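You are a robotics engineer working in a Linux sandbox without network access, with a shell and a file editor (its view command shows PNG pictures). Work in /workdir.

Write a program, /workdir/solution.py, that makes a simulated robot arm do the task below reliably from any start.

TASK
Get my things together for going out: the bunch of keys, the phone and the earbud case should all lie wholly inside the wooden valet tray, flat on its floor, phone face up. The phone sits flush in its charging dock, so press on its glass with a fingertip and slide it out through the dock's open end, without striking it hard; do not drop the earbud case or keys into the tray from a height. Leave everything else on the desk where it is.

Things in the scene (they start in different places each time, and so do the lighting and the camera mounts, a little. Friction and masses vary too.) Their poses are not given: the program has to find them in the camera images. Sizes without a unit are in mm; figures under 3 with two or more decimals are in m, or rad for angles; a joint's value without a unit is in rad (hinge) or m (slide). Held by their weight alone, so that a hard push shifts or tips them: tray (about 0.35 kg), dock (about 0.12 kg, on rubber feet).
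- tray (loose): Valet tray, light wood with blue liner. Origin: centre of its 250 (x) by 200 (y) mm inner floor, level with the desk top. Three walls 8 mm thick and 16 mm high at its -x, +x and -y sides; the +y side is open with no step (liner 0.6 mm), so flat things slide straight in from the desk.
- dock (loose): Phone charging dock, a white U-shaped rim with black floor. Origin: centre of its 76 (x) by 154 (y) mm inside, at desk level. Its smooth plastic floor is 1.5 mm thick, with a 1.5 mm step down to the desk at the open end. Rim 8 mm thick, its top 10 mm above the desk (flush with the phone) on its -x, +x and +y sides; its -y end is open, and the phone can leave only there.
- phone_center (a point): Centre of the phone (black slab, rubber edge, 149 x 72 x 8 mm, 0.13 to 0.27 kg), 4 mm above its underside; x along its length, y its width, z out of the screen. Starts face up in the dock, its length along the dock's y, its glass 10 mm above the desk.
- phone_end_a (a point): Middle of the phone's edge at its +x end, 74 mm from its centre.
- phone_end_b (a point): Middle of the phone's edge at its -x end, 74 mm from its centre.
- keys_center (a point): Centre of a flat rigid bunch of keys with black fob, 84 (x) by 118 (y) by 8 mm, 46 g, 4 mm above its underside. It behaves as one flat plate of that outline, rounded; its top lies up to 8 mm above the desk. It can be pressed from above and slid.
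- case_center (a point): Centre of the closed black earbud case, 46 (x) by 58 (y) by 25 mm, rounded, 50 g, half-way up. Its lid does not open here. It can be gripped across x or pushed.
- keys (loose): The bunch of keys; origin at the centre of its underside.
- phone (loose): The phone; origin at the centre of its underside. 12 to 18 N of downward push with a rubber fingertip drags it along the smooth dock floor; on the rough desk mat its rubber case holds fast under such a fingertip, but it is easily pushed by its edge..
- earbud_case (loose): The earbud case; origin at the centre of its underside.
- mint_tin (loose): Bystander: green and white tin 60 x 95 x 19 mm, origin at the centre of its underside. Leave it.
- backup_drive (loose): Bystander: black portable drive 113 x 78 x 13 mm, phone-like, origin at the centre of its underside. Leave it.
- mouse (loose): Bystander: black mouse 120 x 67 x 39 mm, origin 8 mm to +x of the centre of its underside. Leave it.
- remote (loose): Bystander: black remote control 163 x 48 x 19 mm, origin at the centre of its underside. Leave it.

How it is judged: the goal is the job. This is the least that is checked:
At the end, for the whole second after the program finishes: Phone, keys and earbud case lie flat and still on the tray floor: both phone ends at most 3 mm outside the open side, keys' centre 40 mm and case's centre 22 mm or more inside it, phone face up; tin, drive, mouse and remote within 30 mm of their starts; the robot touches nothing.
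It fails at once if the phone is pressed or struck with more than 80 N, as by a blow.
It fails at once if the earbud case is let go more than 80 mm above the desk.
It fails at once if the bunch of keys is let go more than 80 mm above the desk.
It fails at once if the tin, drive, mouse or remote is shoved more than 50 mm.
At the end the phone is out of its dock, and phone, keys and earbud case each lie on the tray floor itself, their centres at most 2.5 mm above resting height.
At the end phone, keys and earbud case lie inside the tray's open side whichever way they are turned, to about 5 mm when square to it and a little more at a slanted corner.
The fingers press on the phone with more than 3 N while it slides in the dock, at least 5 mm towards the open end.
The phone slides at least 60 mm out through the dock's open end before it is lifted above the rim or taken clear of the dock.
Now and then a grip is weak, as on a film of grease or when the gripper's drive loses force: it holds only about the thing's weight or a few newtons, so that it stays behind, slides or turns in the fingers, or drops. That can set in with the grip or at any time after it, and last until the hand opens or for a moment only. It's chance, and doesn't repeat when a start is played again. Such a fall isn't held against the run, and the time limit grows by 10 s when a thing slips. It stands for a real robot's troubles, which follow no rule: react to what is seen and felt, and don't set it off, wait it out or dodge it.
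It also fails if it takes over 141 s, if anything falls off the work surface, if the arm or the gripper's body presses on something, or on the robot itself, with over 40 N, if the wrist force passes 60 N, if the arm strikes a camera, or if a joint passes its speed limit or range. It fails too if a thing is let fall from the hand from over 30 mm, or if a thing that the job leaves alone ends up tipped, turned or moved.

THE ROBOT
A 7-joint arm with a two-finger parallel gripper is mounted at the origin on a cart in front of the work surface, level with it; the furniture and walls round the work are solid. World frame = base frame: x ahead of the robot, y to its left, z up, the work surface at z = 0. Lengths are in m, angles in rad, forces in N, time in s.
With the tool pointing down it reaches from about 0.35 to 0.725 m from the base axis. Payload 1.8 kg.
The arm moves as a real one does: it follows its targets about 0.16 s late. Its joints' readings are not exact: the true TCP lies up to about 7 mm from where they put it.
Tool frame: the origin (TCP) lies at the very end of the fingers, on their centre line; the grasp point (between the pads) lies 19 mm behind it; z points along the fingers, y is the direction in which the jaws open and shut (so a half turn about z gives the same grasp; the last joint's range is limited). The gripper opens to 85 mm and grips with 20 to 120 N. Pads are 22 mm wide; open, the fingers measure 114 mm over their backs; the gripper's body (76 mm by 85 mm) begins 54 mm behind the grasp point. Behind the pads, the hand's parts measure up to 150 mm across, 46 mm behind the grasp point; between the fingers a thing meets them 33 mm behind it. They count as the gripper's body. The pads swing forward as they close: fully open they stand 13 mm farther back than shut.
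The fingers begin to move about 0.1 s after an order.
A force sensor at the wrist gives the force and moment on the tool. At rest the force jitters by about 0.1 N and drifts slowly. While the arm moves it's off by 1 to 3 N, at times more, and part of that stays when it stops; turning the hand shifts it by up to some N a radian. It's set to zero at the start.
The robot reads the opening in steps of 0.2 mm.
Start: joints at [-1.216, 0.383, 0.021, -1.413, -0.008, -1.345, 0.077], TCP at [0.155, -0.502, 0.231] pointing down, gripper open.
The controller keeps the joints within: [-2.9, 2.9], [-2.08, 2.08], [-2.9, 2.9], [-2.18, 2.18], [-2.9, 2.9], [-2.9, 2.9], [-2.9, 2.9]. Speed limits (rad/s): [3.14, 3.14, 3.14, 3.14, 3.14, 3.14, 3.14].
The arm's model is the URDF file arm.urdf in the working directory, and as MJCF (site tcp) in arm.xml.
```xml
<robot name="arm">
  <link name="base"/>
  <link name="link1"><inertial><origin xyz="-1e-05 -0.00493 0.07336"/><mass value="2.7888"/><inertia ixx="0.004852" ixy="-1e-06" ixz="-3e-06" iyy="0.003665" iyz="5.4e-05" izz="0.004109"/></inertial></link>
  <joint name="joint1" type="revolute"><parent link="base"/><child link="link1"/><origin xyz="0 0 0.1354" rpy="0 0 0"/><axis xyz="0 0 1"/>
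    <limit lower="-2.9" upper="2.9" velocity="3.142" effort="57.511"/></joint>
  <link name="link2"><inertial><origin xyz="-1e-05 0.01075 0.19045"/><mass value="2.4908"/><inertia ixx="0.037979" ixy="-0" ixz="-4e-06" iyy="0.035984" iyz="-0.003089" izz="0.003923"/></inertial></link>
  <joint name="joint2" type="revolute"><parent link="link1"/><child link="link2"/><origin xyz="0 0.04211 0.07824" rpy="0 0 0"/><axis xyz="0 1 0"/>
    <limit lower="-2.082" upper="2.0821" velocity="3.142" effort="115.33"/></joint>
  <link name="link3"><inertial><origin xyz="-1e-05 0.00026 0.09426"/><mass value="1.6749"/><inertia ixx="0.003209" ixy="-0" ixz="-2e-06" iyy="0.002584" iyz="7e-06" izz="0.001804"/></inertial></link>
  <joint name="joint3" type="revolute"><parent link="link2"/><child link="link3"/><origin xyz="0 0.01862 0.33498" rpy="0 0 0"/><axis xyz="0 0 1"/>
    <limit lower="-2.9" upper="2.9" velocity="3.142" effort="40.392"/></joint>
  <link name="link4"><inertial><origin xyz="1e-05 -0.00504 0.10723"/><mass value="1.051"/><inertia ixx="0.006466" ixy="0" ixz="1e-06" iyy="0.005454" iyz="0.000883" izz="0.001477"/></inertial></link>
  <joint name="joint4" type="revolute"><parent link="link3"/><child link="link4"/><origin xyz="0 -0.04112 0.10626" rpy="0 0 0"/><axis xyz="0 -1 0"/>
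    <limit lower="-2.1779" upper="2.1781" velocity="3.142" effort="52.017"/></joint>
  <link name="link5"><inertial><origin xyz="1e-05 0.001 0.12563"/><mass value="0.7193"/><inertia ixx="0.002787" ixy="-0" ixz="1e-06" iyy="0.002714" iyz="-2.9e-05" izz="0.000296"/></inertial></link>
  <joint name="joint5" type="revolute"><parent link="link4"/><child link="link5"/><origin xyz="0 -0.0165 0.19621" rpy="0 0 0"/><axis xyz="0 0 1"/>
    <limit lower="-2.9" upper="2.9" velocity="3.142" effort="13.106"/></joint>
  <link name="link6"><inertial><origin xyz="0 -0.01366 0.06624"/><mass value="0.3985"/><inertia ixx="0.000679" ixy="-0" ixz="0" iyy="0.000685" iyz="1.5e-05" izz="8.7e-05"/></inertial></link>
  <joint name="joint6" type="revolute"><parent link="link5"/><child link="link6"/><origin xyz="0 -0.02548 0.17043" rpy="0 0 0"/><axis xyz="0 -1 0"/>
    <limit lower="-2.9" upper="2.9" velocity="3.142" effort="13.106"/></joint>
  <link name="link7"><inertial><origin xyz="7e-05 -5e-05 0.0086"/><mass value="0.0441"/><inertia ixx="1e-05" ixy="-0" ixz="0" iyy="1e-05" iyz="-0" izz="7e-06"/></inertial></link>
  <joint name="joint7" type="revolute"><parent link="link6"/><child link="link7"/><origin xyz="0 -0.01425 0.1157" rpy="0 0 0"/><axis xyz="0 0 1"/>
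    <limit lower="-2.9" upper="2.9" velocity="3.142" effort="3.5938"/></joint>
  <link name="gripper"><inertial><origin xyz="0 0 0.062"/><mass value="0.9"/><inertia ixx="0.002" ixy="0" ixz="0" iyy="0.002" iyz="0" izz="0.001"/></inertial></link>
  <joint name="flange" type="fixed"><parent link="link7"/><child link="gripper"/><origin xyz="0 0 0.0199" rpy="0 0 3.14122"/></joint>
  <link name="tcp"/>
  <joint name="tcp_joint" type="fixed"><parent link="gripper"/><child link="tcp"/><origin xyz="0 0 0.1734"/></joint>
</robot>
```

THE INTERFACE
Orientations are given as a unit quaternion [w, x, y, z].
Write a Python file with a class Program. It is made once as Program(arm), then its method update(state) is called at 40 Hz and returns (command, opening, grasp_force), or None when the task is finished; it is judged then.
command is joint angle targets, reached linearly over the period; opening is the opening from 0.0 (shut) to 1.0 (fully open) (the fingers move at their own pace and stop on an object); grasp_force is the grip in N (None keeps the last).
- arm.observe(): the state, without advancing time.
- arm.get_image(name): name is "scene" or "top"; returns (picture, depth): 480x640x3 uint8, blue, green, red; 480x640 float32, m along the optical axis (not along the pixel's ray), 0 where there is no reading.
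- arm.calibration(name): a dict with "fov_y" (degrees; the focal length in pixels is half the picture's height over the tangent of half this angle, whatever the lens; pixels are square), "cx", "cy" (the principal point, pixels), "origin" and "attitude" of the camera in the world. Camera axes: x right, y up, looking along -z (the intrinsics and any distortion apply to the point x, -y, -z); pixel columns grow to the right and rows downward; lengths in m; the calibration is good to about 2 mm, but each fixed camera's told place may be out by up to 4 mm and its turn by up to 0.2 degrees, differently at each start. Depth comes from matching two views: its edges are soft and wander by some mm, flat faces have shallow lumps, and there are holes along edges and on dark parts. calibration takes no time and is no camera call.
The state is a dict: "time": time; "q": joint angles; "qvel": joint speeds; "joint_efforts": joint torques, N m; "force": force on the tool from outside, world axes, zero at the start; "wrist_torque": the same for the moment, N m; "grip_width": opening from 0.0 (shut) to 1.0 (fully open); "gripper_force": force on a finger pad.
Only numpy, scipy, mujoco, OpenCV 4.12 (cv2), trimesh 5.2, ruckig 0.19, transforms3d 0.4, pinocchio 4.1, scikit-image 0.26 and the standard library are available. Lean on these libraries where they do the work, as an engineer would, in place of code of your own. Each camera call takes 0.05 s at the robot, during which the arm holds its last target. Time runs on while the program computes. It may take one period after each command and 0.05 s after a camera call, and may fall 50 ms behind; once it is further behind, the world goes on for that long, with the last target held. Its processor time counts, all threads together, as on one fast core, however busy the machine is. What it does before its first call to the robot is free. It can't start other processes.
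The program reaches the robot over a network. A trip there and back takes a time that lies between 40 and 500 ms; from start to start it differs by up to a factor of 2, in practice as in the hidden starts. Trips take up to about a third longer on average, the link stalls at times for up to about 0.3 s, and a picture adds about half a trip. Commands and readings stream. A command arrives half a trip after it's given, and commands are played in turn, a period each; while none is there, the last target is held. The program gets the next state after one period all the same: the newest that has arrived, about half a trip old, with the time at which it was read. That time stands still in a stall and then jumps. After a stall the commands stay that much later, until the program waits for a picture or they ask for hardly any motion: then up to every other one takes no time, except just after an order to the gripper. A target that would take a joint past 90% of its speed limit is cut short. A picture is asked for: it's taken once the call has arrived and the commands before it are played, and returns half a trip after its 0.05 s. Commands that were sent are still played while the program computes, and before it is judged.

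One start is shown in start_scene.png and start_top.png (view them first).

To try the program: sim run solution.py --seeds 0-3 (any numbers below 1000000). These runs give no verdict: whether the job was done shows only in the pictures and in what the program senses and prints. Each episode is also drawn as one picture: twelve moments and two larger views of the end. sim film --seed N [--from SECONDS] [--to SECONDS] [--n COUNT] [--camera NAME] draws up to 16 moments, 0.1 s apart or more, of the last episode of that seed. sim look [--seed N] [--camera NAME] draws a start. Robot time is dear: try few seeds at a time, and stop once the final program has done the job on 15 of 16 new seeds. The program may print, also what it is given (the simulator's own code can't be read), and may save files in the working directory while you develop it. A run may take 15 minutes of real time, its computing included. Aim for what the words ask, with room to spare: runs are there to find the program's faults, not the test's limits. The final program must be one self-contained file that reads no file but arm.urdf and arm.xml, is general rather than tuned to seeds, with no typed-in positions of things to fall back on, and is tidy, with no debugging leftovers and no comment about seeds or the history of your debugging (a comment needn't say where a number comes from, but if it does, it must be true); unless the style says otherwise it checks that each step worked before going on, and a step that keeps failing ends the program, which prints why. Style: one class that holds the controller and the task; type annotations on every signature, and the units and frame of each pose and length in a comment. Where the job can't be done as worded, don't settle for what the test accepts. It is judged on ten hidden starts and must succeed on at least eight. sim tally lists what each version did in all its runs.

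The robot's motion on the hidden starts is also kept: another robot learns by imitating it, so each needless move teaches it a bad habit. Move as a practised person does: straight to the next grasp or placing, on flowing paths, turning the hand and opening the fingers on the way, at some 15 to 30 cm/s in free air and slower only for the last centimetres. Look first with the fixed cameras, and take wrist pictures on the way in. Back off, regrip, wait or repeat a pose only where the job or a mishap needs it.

View /workdir/start_scene.png

View /workdir/start_top.png

```bash
cd /workdir; ls -la; cat arm.xml; sim --help; nproc; python --version
```

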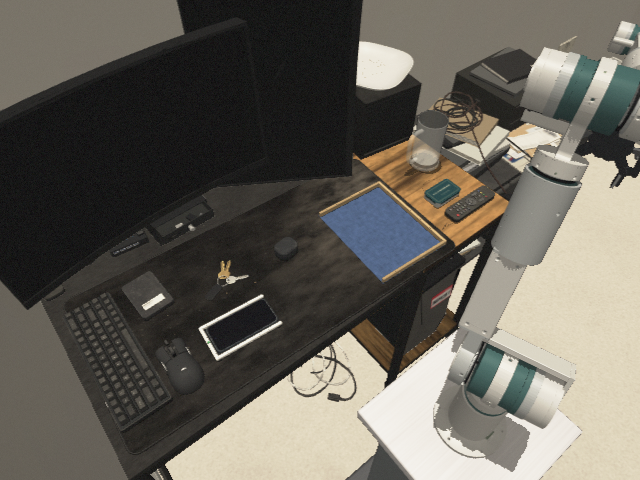

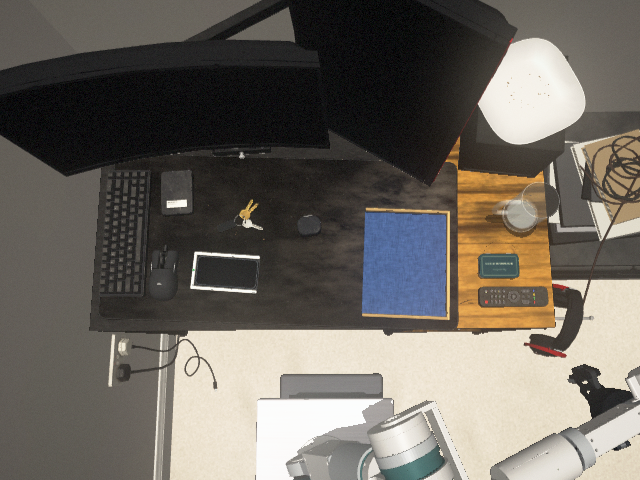

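```text
total 992
drwxr-xr-x  3 agent agent   4096 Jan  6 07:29 .
drwxr-xr-x 23 root  root    4096 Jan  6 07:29 ..
-rw-r--r--  1 agent agent   3451 Jan  1  1970 arm.urdf
-rw-r--r--  1 agent agent   2390 Jan  1  1970 arm.xml
drwxr-xr-x  2 agent agent   4096 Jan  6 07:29 pics
-rw-r--r--  1 agent agent 499499 Jan  1  1970 start_scene.png
-rw-r--r--  1 agent agent 494012 Jan  1  1970 start_top.png
<mujoco model="arm">
  <compiler angle="radian" eulerseq="XYZ"/>
  <worldbody>
    <body name="link1" pos="0 0 0.1354" euler="0 0 0">
      <joint name="joint1" axis="0 0 1" range="-2.9 2.9" armature="0.254"/>
      <inertial pos="-1e-05 -0.00493 0.07336" mass="2.7888" fullinertia="0.004852 0.003665 0.004109 -1e-06 -3e-06 5.4e-05"/>
      <body name="link2" pos="0 0.04211 0.07824" euler="0 0 0">
        <joint name="joint2" axis="0 1 0" range="-2.082 2.0821" armature="0.477"/>
        <inertial pos="-1e-05 0.01075 0.19045" mass="2.4908" fullinertia="0.037979 0.035984 0.003923 -0 -4e-06 -0.003089"/>
        <body name="link3" pos="0 0.01862 0.33498" euler="0 0 0">
          <joint name="joint3" axis="0 0 1" range="-2.9 2.9" armature="0.111"/>
          <inertial pos="-1e-05 0.00026 0.09426" mass="1.6749" fullinertia="0.003209 0.002584 0.001804 -0 -2e-06 7e-06"/>
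          <body name="link4" pos="0 -0.04112 0.10626" euler="0 0 0">
            <joint name="joint4" axis="0 -1 0" range="-2.1779 2.1781" armature="0.12"/>
            <inertial pos="1e-05 -0.00504 0.10723" mass="1.051" fullinertia="0.006466 0.005454 0.001477 0 1e-06 0.000883"/>
            <body name="link5" pos="0 -0.0165 0.19621" euler="0 0 0">
              <joint name="joint5" axis="0 0 1" range="-2.9 2.9" armature="0.0252"/>
              <inertial pos="1e-05 0.001 0.12563" mass="0.7193" fullinertia="0.002787 0.002714 0.000296 -0 1e-06 -2.9e-05"/>
              <body name="link6" pos="0 -0.02548 0.17043" euler="0 0 0">
                <joint name="joint6" axis="0 -1 0" range="-2.9 2.9" armature="0.0246"/>
                <inertial pos="0 -0.01366 0.06624" mass="0.3985" fullinertia="0.000679 0.000685 8.7e-05 -0 0 1.5e-05"/>
                <body name="link7" pos="0 -0.01425 0.1157" euler="0 0 0">
                  <joint name="joint7" axis="0 0 1" range="-2.9 2.9" armature="0.00252"/>
                  <inertial pos="7e-05 -5e-05 0.0086" mass="0.0441" fullinertia="1e-05 1e-05 7e-06 -0 0 -0"/>
                  <body name="gripper" pos="0 0 0.0199" euler="0 0 3.14122">
                    <inertial pos="0 0 0.062" mass="0.9" diaginertia="0.002 0.002 0.001"/>
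                    <site name="tcp" pos="0 0 0.1734"/>
                  </body>
                </body>
              </body>
            </body>
          </body>
        </body>
      </body>
    </body>
  </worldbody>
</mujoco>usage: sim [-h] {run,look,film,tally} ...

positional arguments:
  {run,look,film,tally}

options:
  -h, --help            show this help message and exit
4
Python 3.13.15
```

```bash
cd /workdir; for c in run look film tally; do sim $c --help; done; ls pics; sim tally
```

```text
usage: sim run [-h] [--seeds SEEDS] [--film] program

positional arguments:
  program

options:
  -h, --help     show this help message and exit
  --seeds SEEDS
  --film
usage: sim look [-h] [--seed SEED] [--camera CAMERA]

options:
  -h, --help       show this help message and exit
  --seed SEED
  --camera CAMERA
usage: sim film [-h] [--seed SEED] [--from START] [--to STOP] [--n N]
                [--camera CAMERA]

options:
  -h, --help       show this help message and exit
  --seed SEED
  --from START
  --to STOP
  --n N
  --camera CAMERA
usage: sim tally [-h] [program]

positional arguments:
  program

options:
  -h, --help  show this help message and exit
no runs yet
```

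```bash
cd /workdir; for s in 0 1 2 3 4 5; do sim look --seed $s --camera top; done; sim look --seed 1; ls pics
```

```text
picture: /workdir/pics/look_1.png
picture: /workdir/pics/look_2.png
picture: /workdir/pics/look_3.png
picture: /workdir/pics/look_4.png
picture: /workdir/pics/look_5.png
picture: /workdir/pics/look_6.png
picture: /workdir/pics/look_7.png
look_1.png
look_2.png
look_3.png
look_4.png
look_5.png
look_6.png
look_7.png
```

```bash
cd /workdir; python -c "
import cv2,numpy as np
ims=[cv2.imread(f'pics/look_{i}.png') for i in range(1,7)]
print(ims[0].shape)
ims=[cv2.resize(i[130:350,80:570],None,fx=1.8,fy=1.8,interpolation=cv2.INTER_CUBIC) for i in ims]
cv2.imwrite('/tmp/m.png',np.vstack([np.hstack(ims[i:i+2]) for i in (0,2,4)]))
"
```

View /tmp/m.png

```text
(480, 640, 3)
```

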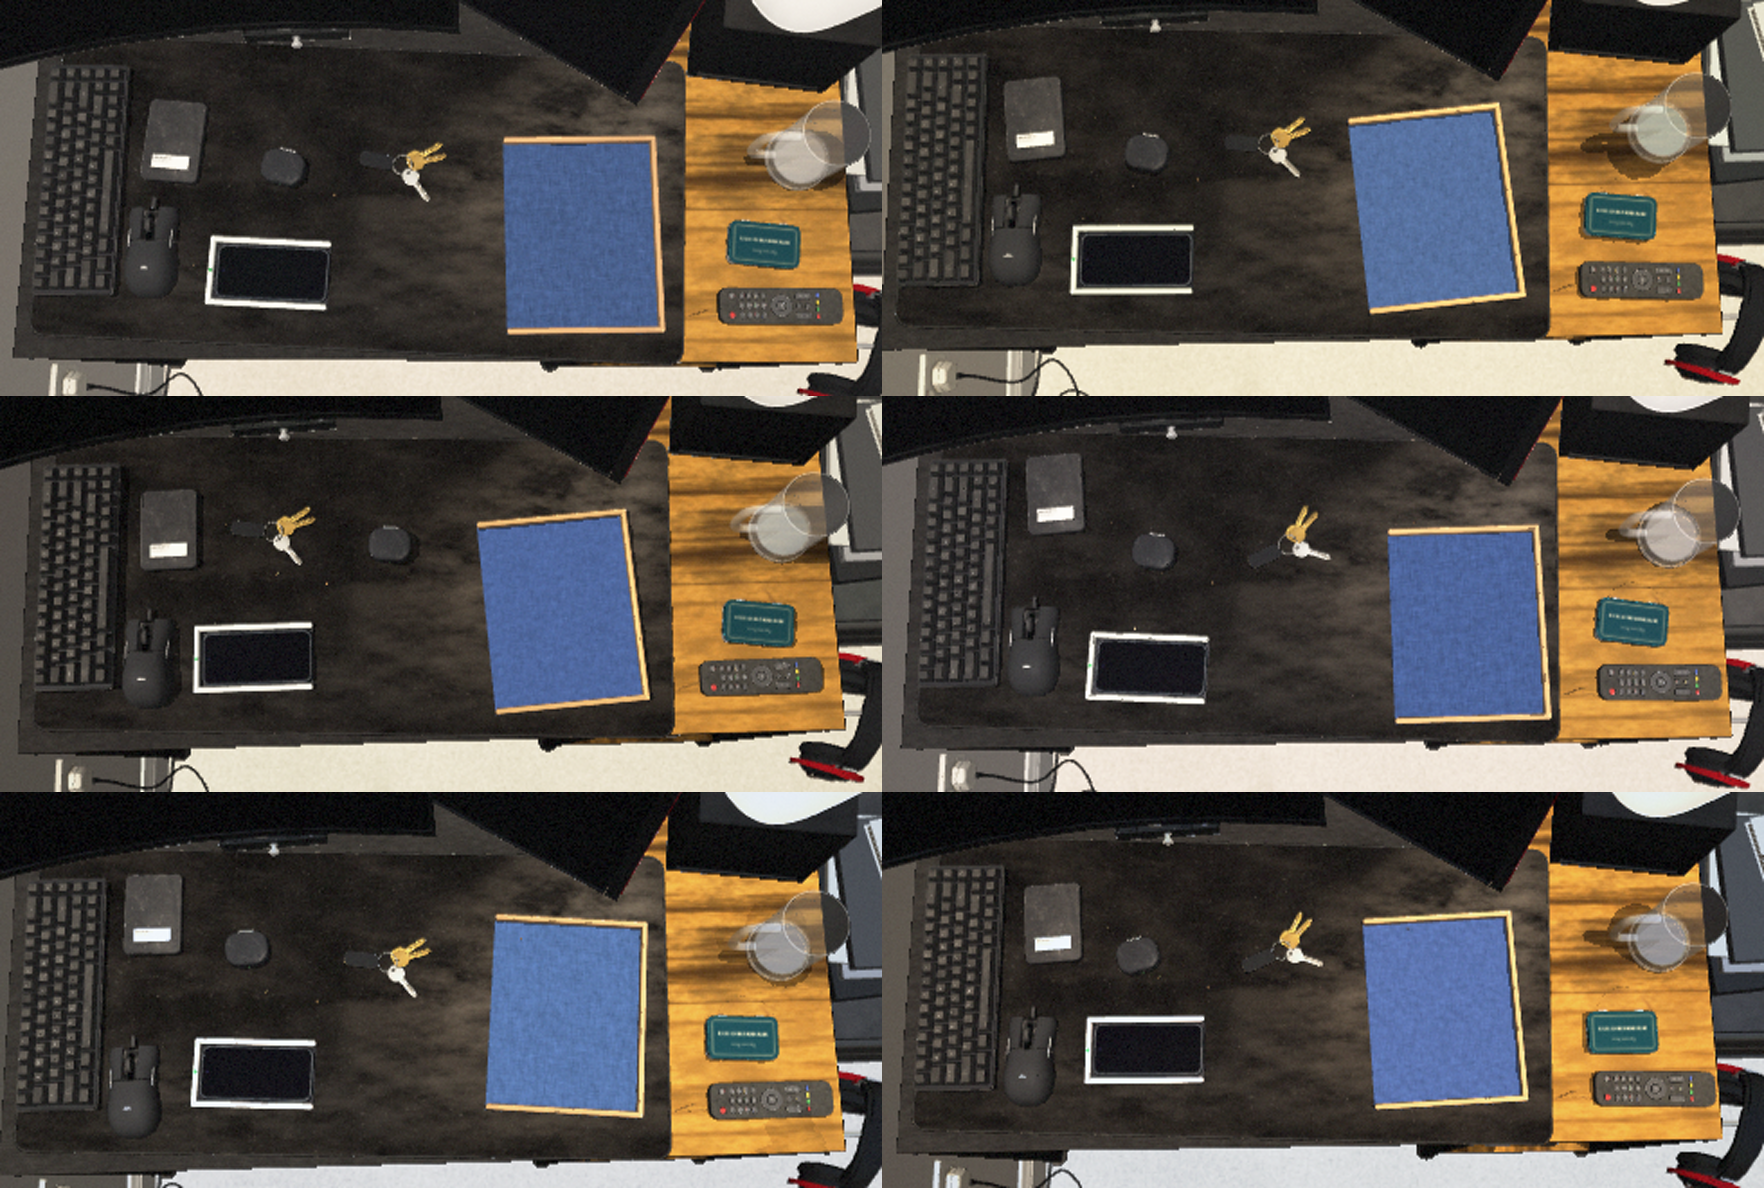

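```bash
cd /workdir; mkdir -p dev data; cat > dev/cap.py <<'E'
import numpy as np, pickle, time, os
class Program:
    def __init__(s, arm):
        s.arm=arm; s.n=0
        st=arm.observe(); s.q=np.array(st['q']); print(st)
        d={}
        for c in ('top','scene'):
            d[c+'_cal']=arm.calibration(c); print(d[c+'_cal'])
            d[c]=[]
            for i in range(2):
                d[c].append(arm.get_image(c)); print(c,arm.observe()['time'])
        n=len([f for f in os.listdir('data') if f.startswith('cap')])
        pickle.dump(d,open(f'data/cap_{int(time.time()*1000)}.pkl','wb'))
    def update(s,st):
        s.n+=1
        print(round(st['time'],3),end=' ')
        if s.n>12: return None
        return s.q,1.0,None
E
sim run dev/cap.py --seeds 0-5; ls -la data pics
```

```text
seed 0: ran (3.6 s)
  peaks (forces smoothed over 0.04 s; joint_speed as a share of its limit): {'wrist_N': 0.1, 'joint_speed': 0.01}
  printed:
    {'time': 0.0, 'q': array([-1.21353525,  0.38332237,  0.02569533, -1.41726986,  0.00386646,
           -1.34227609,  0.07365331]), 'qvel': array([-0.00176544, -0.00119566, -0.0013965 , -0.00063976, -0.0011148 ,
            0.00296916,  0.00054852]), 'joint_efforts': array([-1.85008747e-01, -2.23921136e+01, -8.06242757e-01,  7.32783966e+00,
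           -3.81249790e-01, -9.97509529e-03,  4.92523076e-02]), 'force': array([0., 0., 0.]), 'wrist_torque': array([-0.00364884, -0.00236021, -0.00548844]), 'gripper_force': 0.0, 'grip_width': 0.9989461358313818}
    {'fov_y': 46.88251493320291, 'cx': 333.48973668555664, 'cy': 238.37971558165782, 'origin': array([ 0.28726706, -0.01499348,  1.33284556]), 'attitude': array([ 0.70563686,  0.06389162, -0.06538686, -0.70265144])}
    top 0.3167
    top 0.8167
    {'fov_y': 52.33356248978656, 'cx': 316.7692991167235, 'cy': 233.46187037239588, 'origin': array([-0.08666024,  0.44406405,  0.95475753]), 'attitude': array([-0.38428774, -0.14729413,  0.30582175,  0.85854553])}
    scene 1.2417
    scene 1.7167
    1.717 1.733 1.75 1.775 1.8 1.825 1.875 1.9 1.925 1.942 1.942 1.967 1.992 
seed 1: ran (4.14 s)
  peaks (forces smoothed over 0.04 s; joint_speed as a share of its limit): {'wrist_N': 0.1, 'joint_speed': 0.01}
  printed:
    {'time': 0.0, 'q': array([-1.21352306,  0.38333354,  0.02567833, -1.41728199,  0.0038699 ,
           -1.34224384,  0.07362922]), 'qvel': array([-0.00141684, -0.00031033,  0.00315171,  0.00142256, -0.00081555,
            0.00115964,  0.0012315 ]), 'joint_efforts': array([-1.77827708e-01, -2.23386798e+01, -7.80555206e-01,  7.39144656e+00,
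           -3.33651685e-01,  1.05472078e-02,  4.84156788e-02]), 'force': array([0., 0., 0.]), 'wrist_torque': array([ 0.00541605, -0.01239167,  0.0036662 ]), 'gripper_force': 0.0, 'grip_width': 0.9989461358313818}
    {'fov_y': 46.88251493320291, 'cx': 333.48973668555664, 'cy': 238.37971558165782, 'origin': array([ 0.28951685, -0.02643904,  1.3299498 ]), 'attitude': array([-0.69824194, -0.05366025,  0.05824992,  0.7114673 ])}
    top 0.4167
    top 0.95
    {'fov_y': 52.33356248978656, 'cx': 316.7692991167235, 'cy': 233.46187037239588, 'origin': array([-0.07135437,  0.46186469,  0.95934209]), 'attitude': array([-0.4080439 , -0.15014083,  0.3067332 ,  0.84668332])}
    scene 1.4917
    scene 2.075
    2.075 2.1 2.125 2.15 2.25 2.275 2.3 2.325 2.35 2.375 2.4 2.425 2.442 
seed 2: ran (3.58 s)
  peaks (forces smoothed over 0.04 s; joint_speed as a share of its limit): {'wrist_N': 0.1, 'joint_speed': 0.01}
  printed:
    {'time': 0.0, 'q': array([-1.21350665,  0.38333396,  0.02568617, -1.41727099,  0.00385664,
           -1.34223406,  0.07363734]), 'qvel': array([ 2.10453189e-03,  6.40817518e-04,  2.00645058e-03, -2.37770911e-03,
           -1.10983929e-03, -5.67414646e-05,  4.94595466e-04]), 'joint_efforts': array([-1.85972712e-01, -2.23877259e+01, -8.60416169e-01,  7.32725682e+00,
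           -3.66611045e-01, -6.34862282e-03, -8.54473969e-03]), 'force': array([0., 0., 0.]), 'wrist_torque': array([ 0.00136401,  0.00711614, -0.00387572]), 'gripper_force': 0.0, 'grip_width': 0.9989461358313818}
    {'fov_y': 46.88251493320291, 'cx': 333.48973668555664, 'cy': 238.37971558165782, 'origin': array([ 0.27403548, -0.03300715,  1.35658427]), 'attitude': array([-0.69390417, -0.06435967,  0.06090224,  0.71459482])}
    top 0.2917
    top 0.7667
    {'fov_y': 52.33356248978656, 'cx': 316.7692991167235, 'cy': 233.46187037239588, 'origin': array([-0.0906843 ,  0.44215262,  0.96533263]), 'attitude': array([-0.40411979, -0.14561997,  0.30681885,  0.84931985])}
    scene 1.2083
    scene 1.6917
    1.692 1.717 1.75 1.775 1.8 1.825 1.825 1.825 1.85 1.875 1.9 1.958 1.983 
seed 3: ran (3.81 s)
  peaks (forces smoothed over 0.04 s; joint_speed as a share of its limit): {'wrist_N': 0.1, 'joint_speed': 0.01}
  printed:
    {'time': 0.0, 'q': array([-1.21351847,  0.38333177,  0.025674  , -1.41727238,  0.00388631,
           -1.34225027,  0.07364119]), 'qvel': array([ 0.00086016,  0.00111131,  0.00010737, -0.00182266, -0.0022648 ,
           -0.00210038,  0.00018372]), 'joint_efforts': array([ -0.13172353, -22.36490789,  -0.832519  ,   7.27845831,
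            -0.36800022,   0.02466567,   0.05956753]), 'force': array([0., 0., 0.]), 'wrist_torque': array([-0.00360461, -0.00501107, -0.00766279]), 'gripper_force': 0.0, 'grip_width': 0.9989461358313818}
    {'fov_y': 46.88251493320291, 'cx': 333.48973668555664, 'cy': 238.37971558165782, 'origin': array([ 0.28951851, -0.03355778,  1.35192309]), 'attitude': array([-0.70011903, -0.06019421,  0.05672942,  0.70921913])}
    top 0.3583
    top 0.8167
    {'fov_y': 52.33356248978656, 'cx': 316.7692991167235, 'cy': 233.46187037239588, 'origin': array([-0.08178209,  0.45337707,  0.96945185]), 'attitude': array([-0.41793754, -0.14311647,  0.30710983,  0.84292908])}
    scene 1.3583
    scene 1.9083
    1.908 1.933 1.958 1.975 2.0 2.025 2.05 2.075 2.075 2.1 2.125 2.15 2.175 
seed 4: ran (4.13 s)
  peaks (forces smoothed over 0.04 s; joint_speed as a share of its limit): {'wrist_N': 0.1, 'joint_speed': 0.01}
  printed:
    {'time': 0.0, 'q': array([-1.21352018,  0.38333406,  0.02568273, -1.4172626 ,  0.00387245,
           -1.3422511 ,  0.07361473]), 'qvel': array([-7.07855665e-05, -1.26698778e-03, -5.16614570e-04, -7.75342043e-05,
           -1.35049455e-03, -1.12742051e-03,  1.77534148e-04]), 'joint_efforts': array([-1.66797083e-01, -2.24309701e+01, -8.52045423e-01,  7.33705595e+00,
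           -3.92307900e-01,  6.39958198e-02, -2.14890586e-02]), 'force': array([0., 0., 0.]), 'wrist_torque': array([ 0.014233  , -0.01022273,  0.01528461]), 'gripper_force': 0.0, 'grip_width': 0.9989461358313818}
    {'fov_y': 46.88251493320291, 'cx': 333.48973668555664, 'cy': 238.37971558165782, 'origin': array([ 0.29129678, -0.02794194,  1.32742167]), 'attitude': array([-0.69312781, -0.06303076,  0.06753614,  0.7148705 ])}
    top 0.3917
    top 1.075
    {'fov_y': 52.33356248978656, 'cx': 316.7692991167235, 'cy': 233.46187037239588, 'origin': array([-0.07508022,  0.46479292,  0.97920756]), 'attitude': array([-0.40228616, -0.14215749,  0.30660833,  0.85085159])}
    scene 1.6083
    scene 2.1917
    2.192 2.217 2.242 2.25 2.25 2.25 2.25 2.267 2.292 2.317 2.342 2.367 2.492 
seed 5: ran (4.68 s)
  peaks (forces smoothed over 0.04 s; joint_speed as a share of its limit): {'wrist_N': 0.1, 'joint_speed': 0.01}
  printed:
    {'time': 0.0, 'q': array([-1.21351755,  0.38332113,  0.02567956, -1.41729097,  0.00387476,
           -1.34226641,  0.07361104]), 'qvel': array([-0.0005508 , -0.00232153,  0.00130274, -0.00067693, -0.001214  ,
           -0.00365655, -0.00120463]), 'joint_efforts': array([-1.44510001e-01, -2.24439483e+01, -8.03072546e-01,  7.25386307e+00,
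           -4.01950146e-01, -1.96188076e-02,  7.10578125e-02]), 'force': array([0., 0., 0.]), 'wrist_torque': array([-0.00120285,  0.00321965,  0.00516114]), 'gripper_force': 0.0, 'grip_width': 0.9989461358313818}
    {'fov_y': 46.88251493320291, 'cx': 333.48973668555664, 'cy': 238.37971558165782, 'origin': array([ 0.26508757, -0.02739504,  1.35684224]), 'attitude': array([-0.69748038, -0.06622234,  0.06785278,  0.71030396])}
    top 0.55
    top 1.2333
    {'fov_y': 52.33356248978656, 'cx': 316.7692991167235, 'cy': 233.46187037239588, 'origin': array([-0.08071188,  0.47045957,  0.95685658]), 'attitude': array([-0.40187232, -0.1558396 ,  0.31706683,  0.84479659])}
    scene 1.925
    scene 2.6167
    2.617 2.642 2.667 2.692 2.717 2.742 2.775 2.8 2.825 2.85 2.875 2.9 2.925 
seed 0 drawn, picture: /workdir/pics/film_6_0.png
seed 1 drawn, picture: /workdir/pics/film_6_1.png
seed 2 drawn, picture: /workdir/pics/film_6_2.png
seed 3 drawn, picture: /workdir/pics/film_6_3.png
seed 4 drawn, picture: /workdir/pics/film_6_4.png
seed 5 drawn, picture: /workdir/pics/film_6_5.png
6 run
data:
total 50432
drwxr-xr-x 2 agent agent    4096 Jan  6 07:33 .
drwxr-xr-x 5 agent agent    4096 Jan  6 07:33 ..
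-rw-r--r-- 1 agent agent 8602562 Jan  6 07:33 cap_1799220803795.pkl
-rw-r--r-- 1 agent agent 8602562 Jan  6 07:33 cap_1799220804364.pkl
-rw-r--r-- 1 agent agent 8602562 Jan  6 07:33 cap_1799220804423.pkl
-rw-r--r-- 1 agent agent 8602562 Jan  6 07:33 cap_1799220804845.pkl
-rw-r--r-- 1 agent agent 8602562 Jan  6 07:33 cap_1799220811750.pkl
-rw-r--r-- 1 agent agent 8602562 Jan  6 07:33 cap_1799220812967.pkl

pics:
total 8204
drwxr-xr-x 2 agent agent   4096 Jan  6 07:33 .
drwxr-xr-x 5 agent agent   4096 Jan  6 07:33 ..
-rw-r--r-- 1 agent agent 782598 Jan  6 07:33 film_6_0.png
-rw-r--r-- 1 agent agent 781134 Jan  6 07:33 film_6_1.png
-rw-r--r-- 1 agent agent 828066 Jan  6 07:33 film_6_2.png
-rw-r--r-- 1 agent agent 776971 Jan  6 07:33 film_6_3.png
-rw-r--r-- 1 agent agent 820559 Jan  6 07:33 film_6_4.png
-rw-r--r-- 1 agent agent 796891 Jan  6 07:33 film_6_5.png
-rw-r--r-- 1 agent agent 504756 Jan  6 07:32 look_1.png
-rw-r--r-- 1 agent agent 512503 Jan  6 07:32 look_2.png
-rw-r--r-- 1 agent agent 518515 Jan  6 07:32 look_3.png
-rw-r--r-- 1 agent agent 507779 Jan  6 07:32 look_4.png
-rw-r--r-- 1 agent agent 518572 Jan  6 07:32 look_5.png
-rw-r--r-- 1 agent agent 521005 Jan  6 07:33 look_6.png
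-rw-r--r-- 1 agent agent 493317 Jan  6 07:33 look_7.png
```

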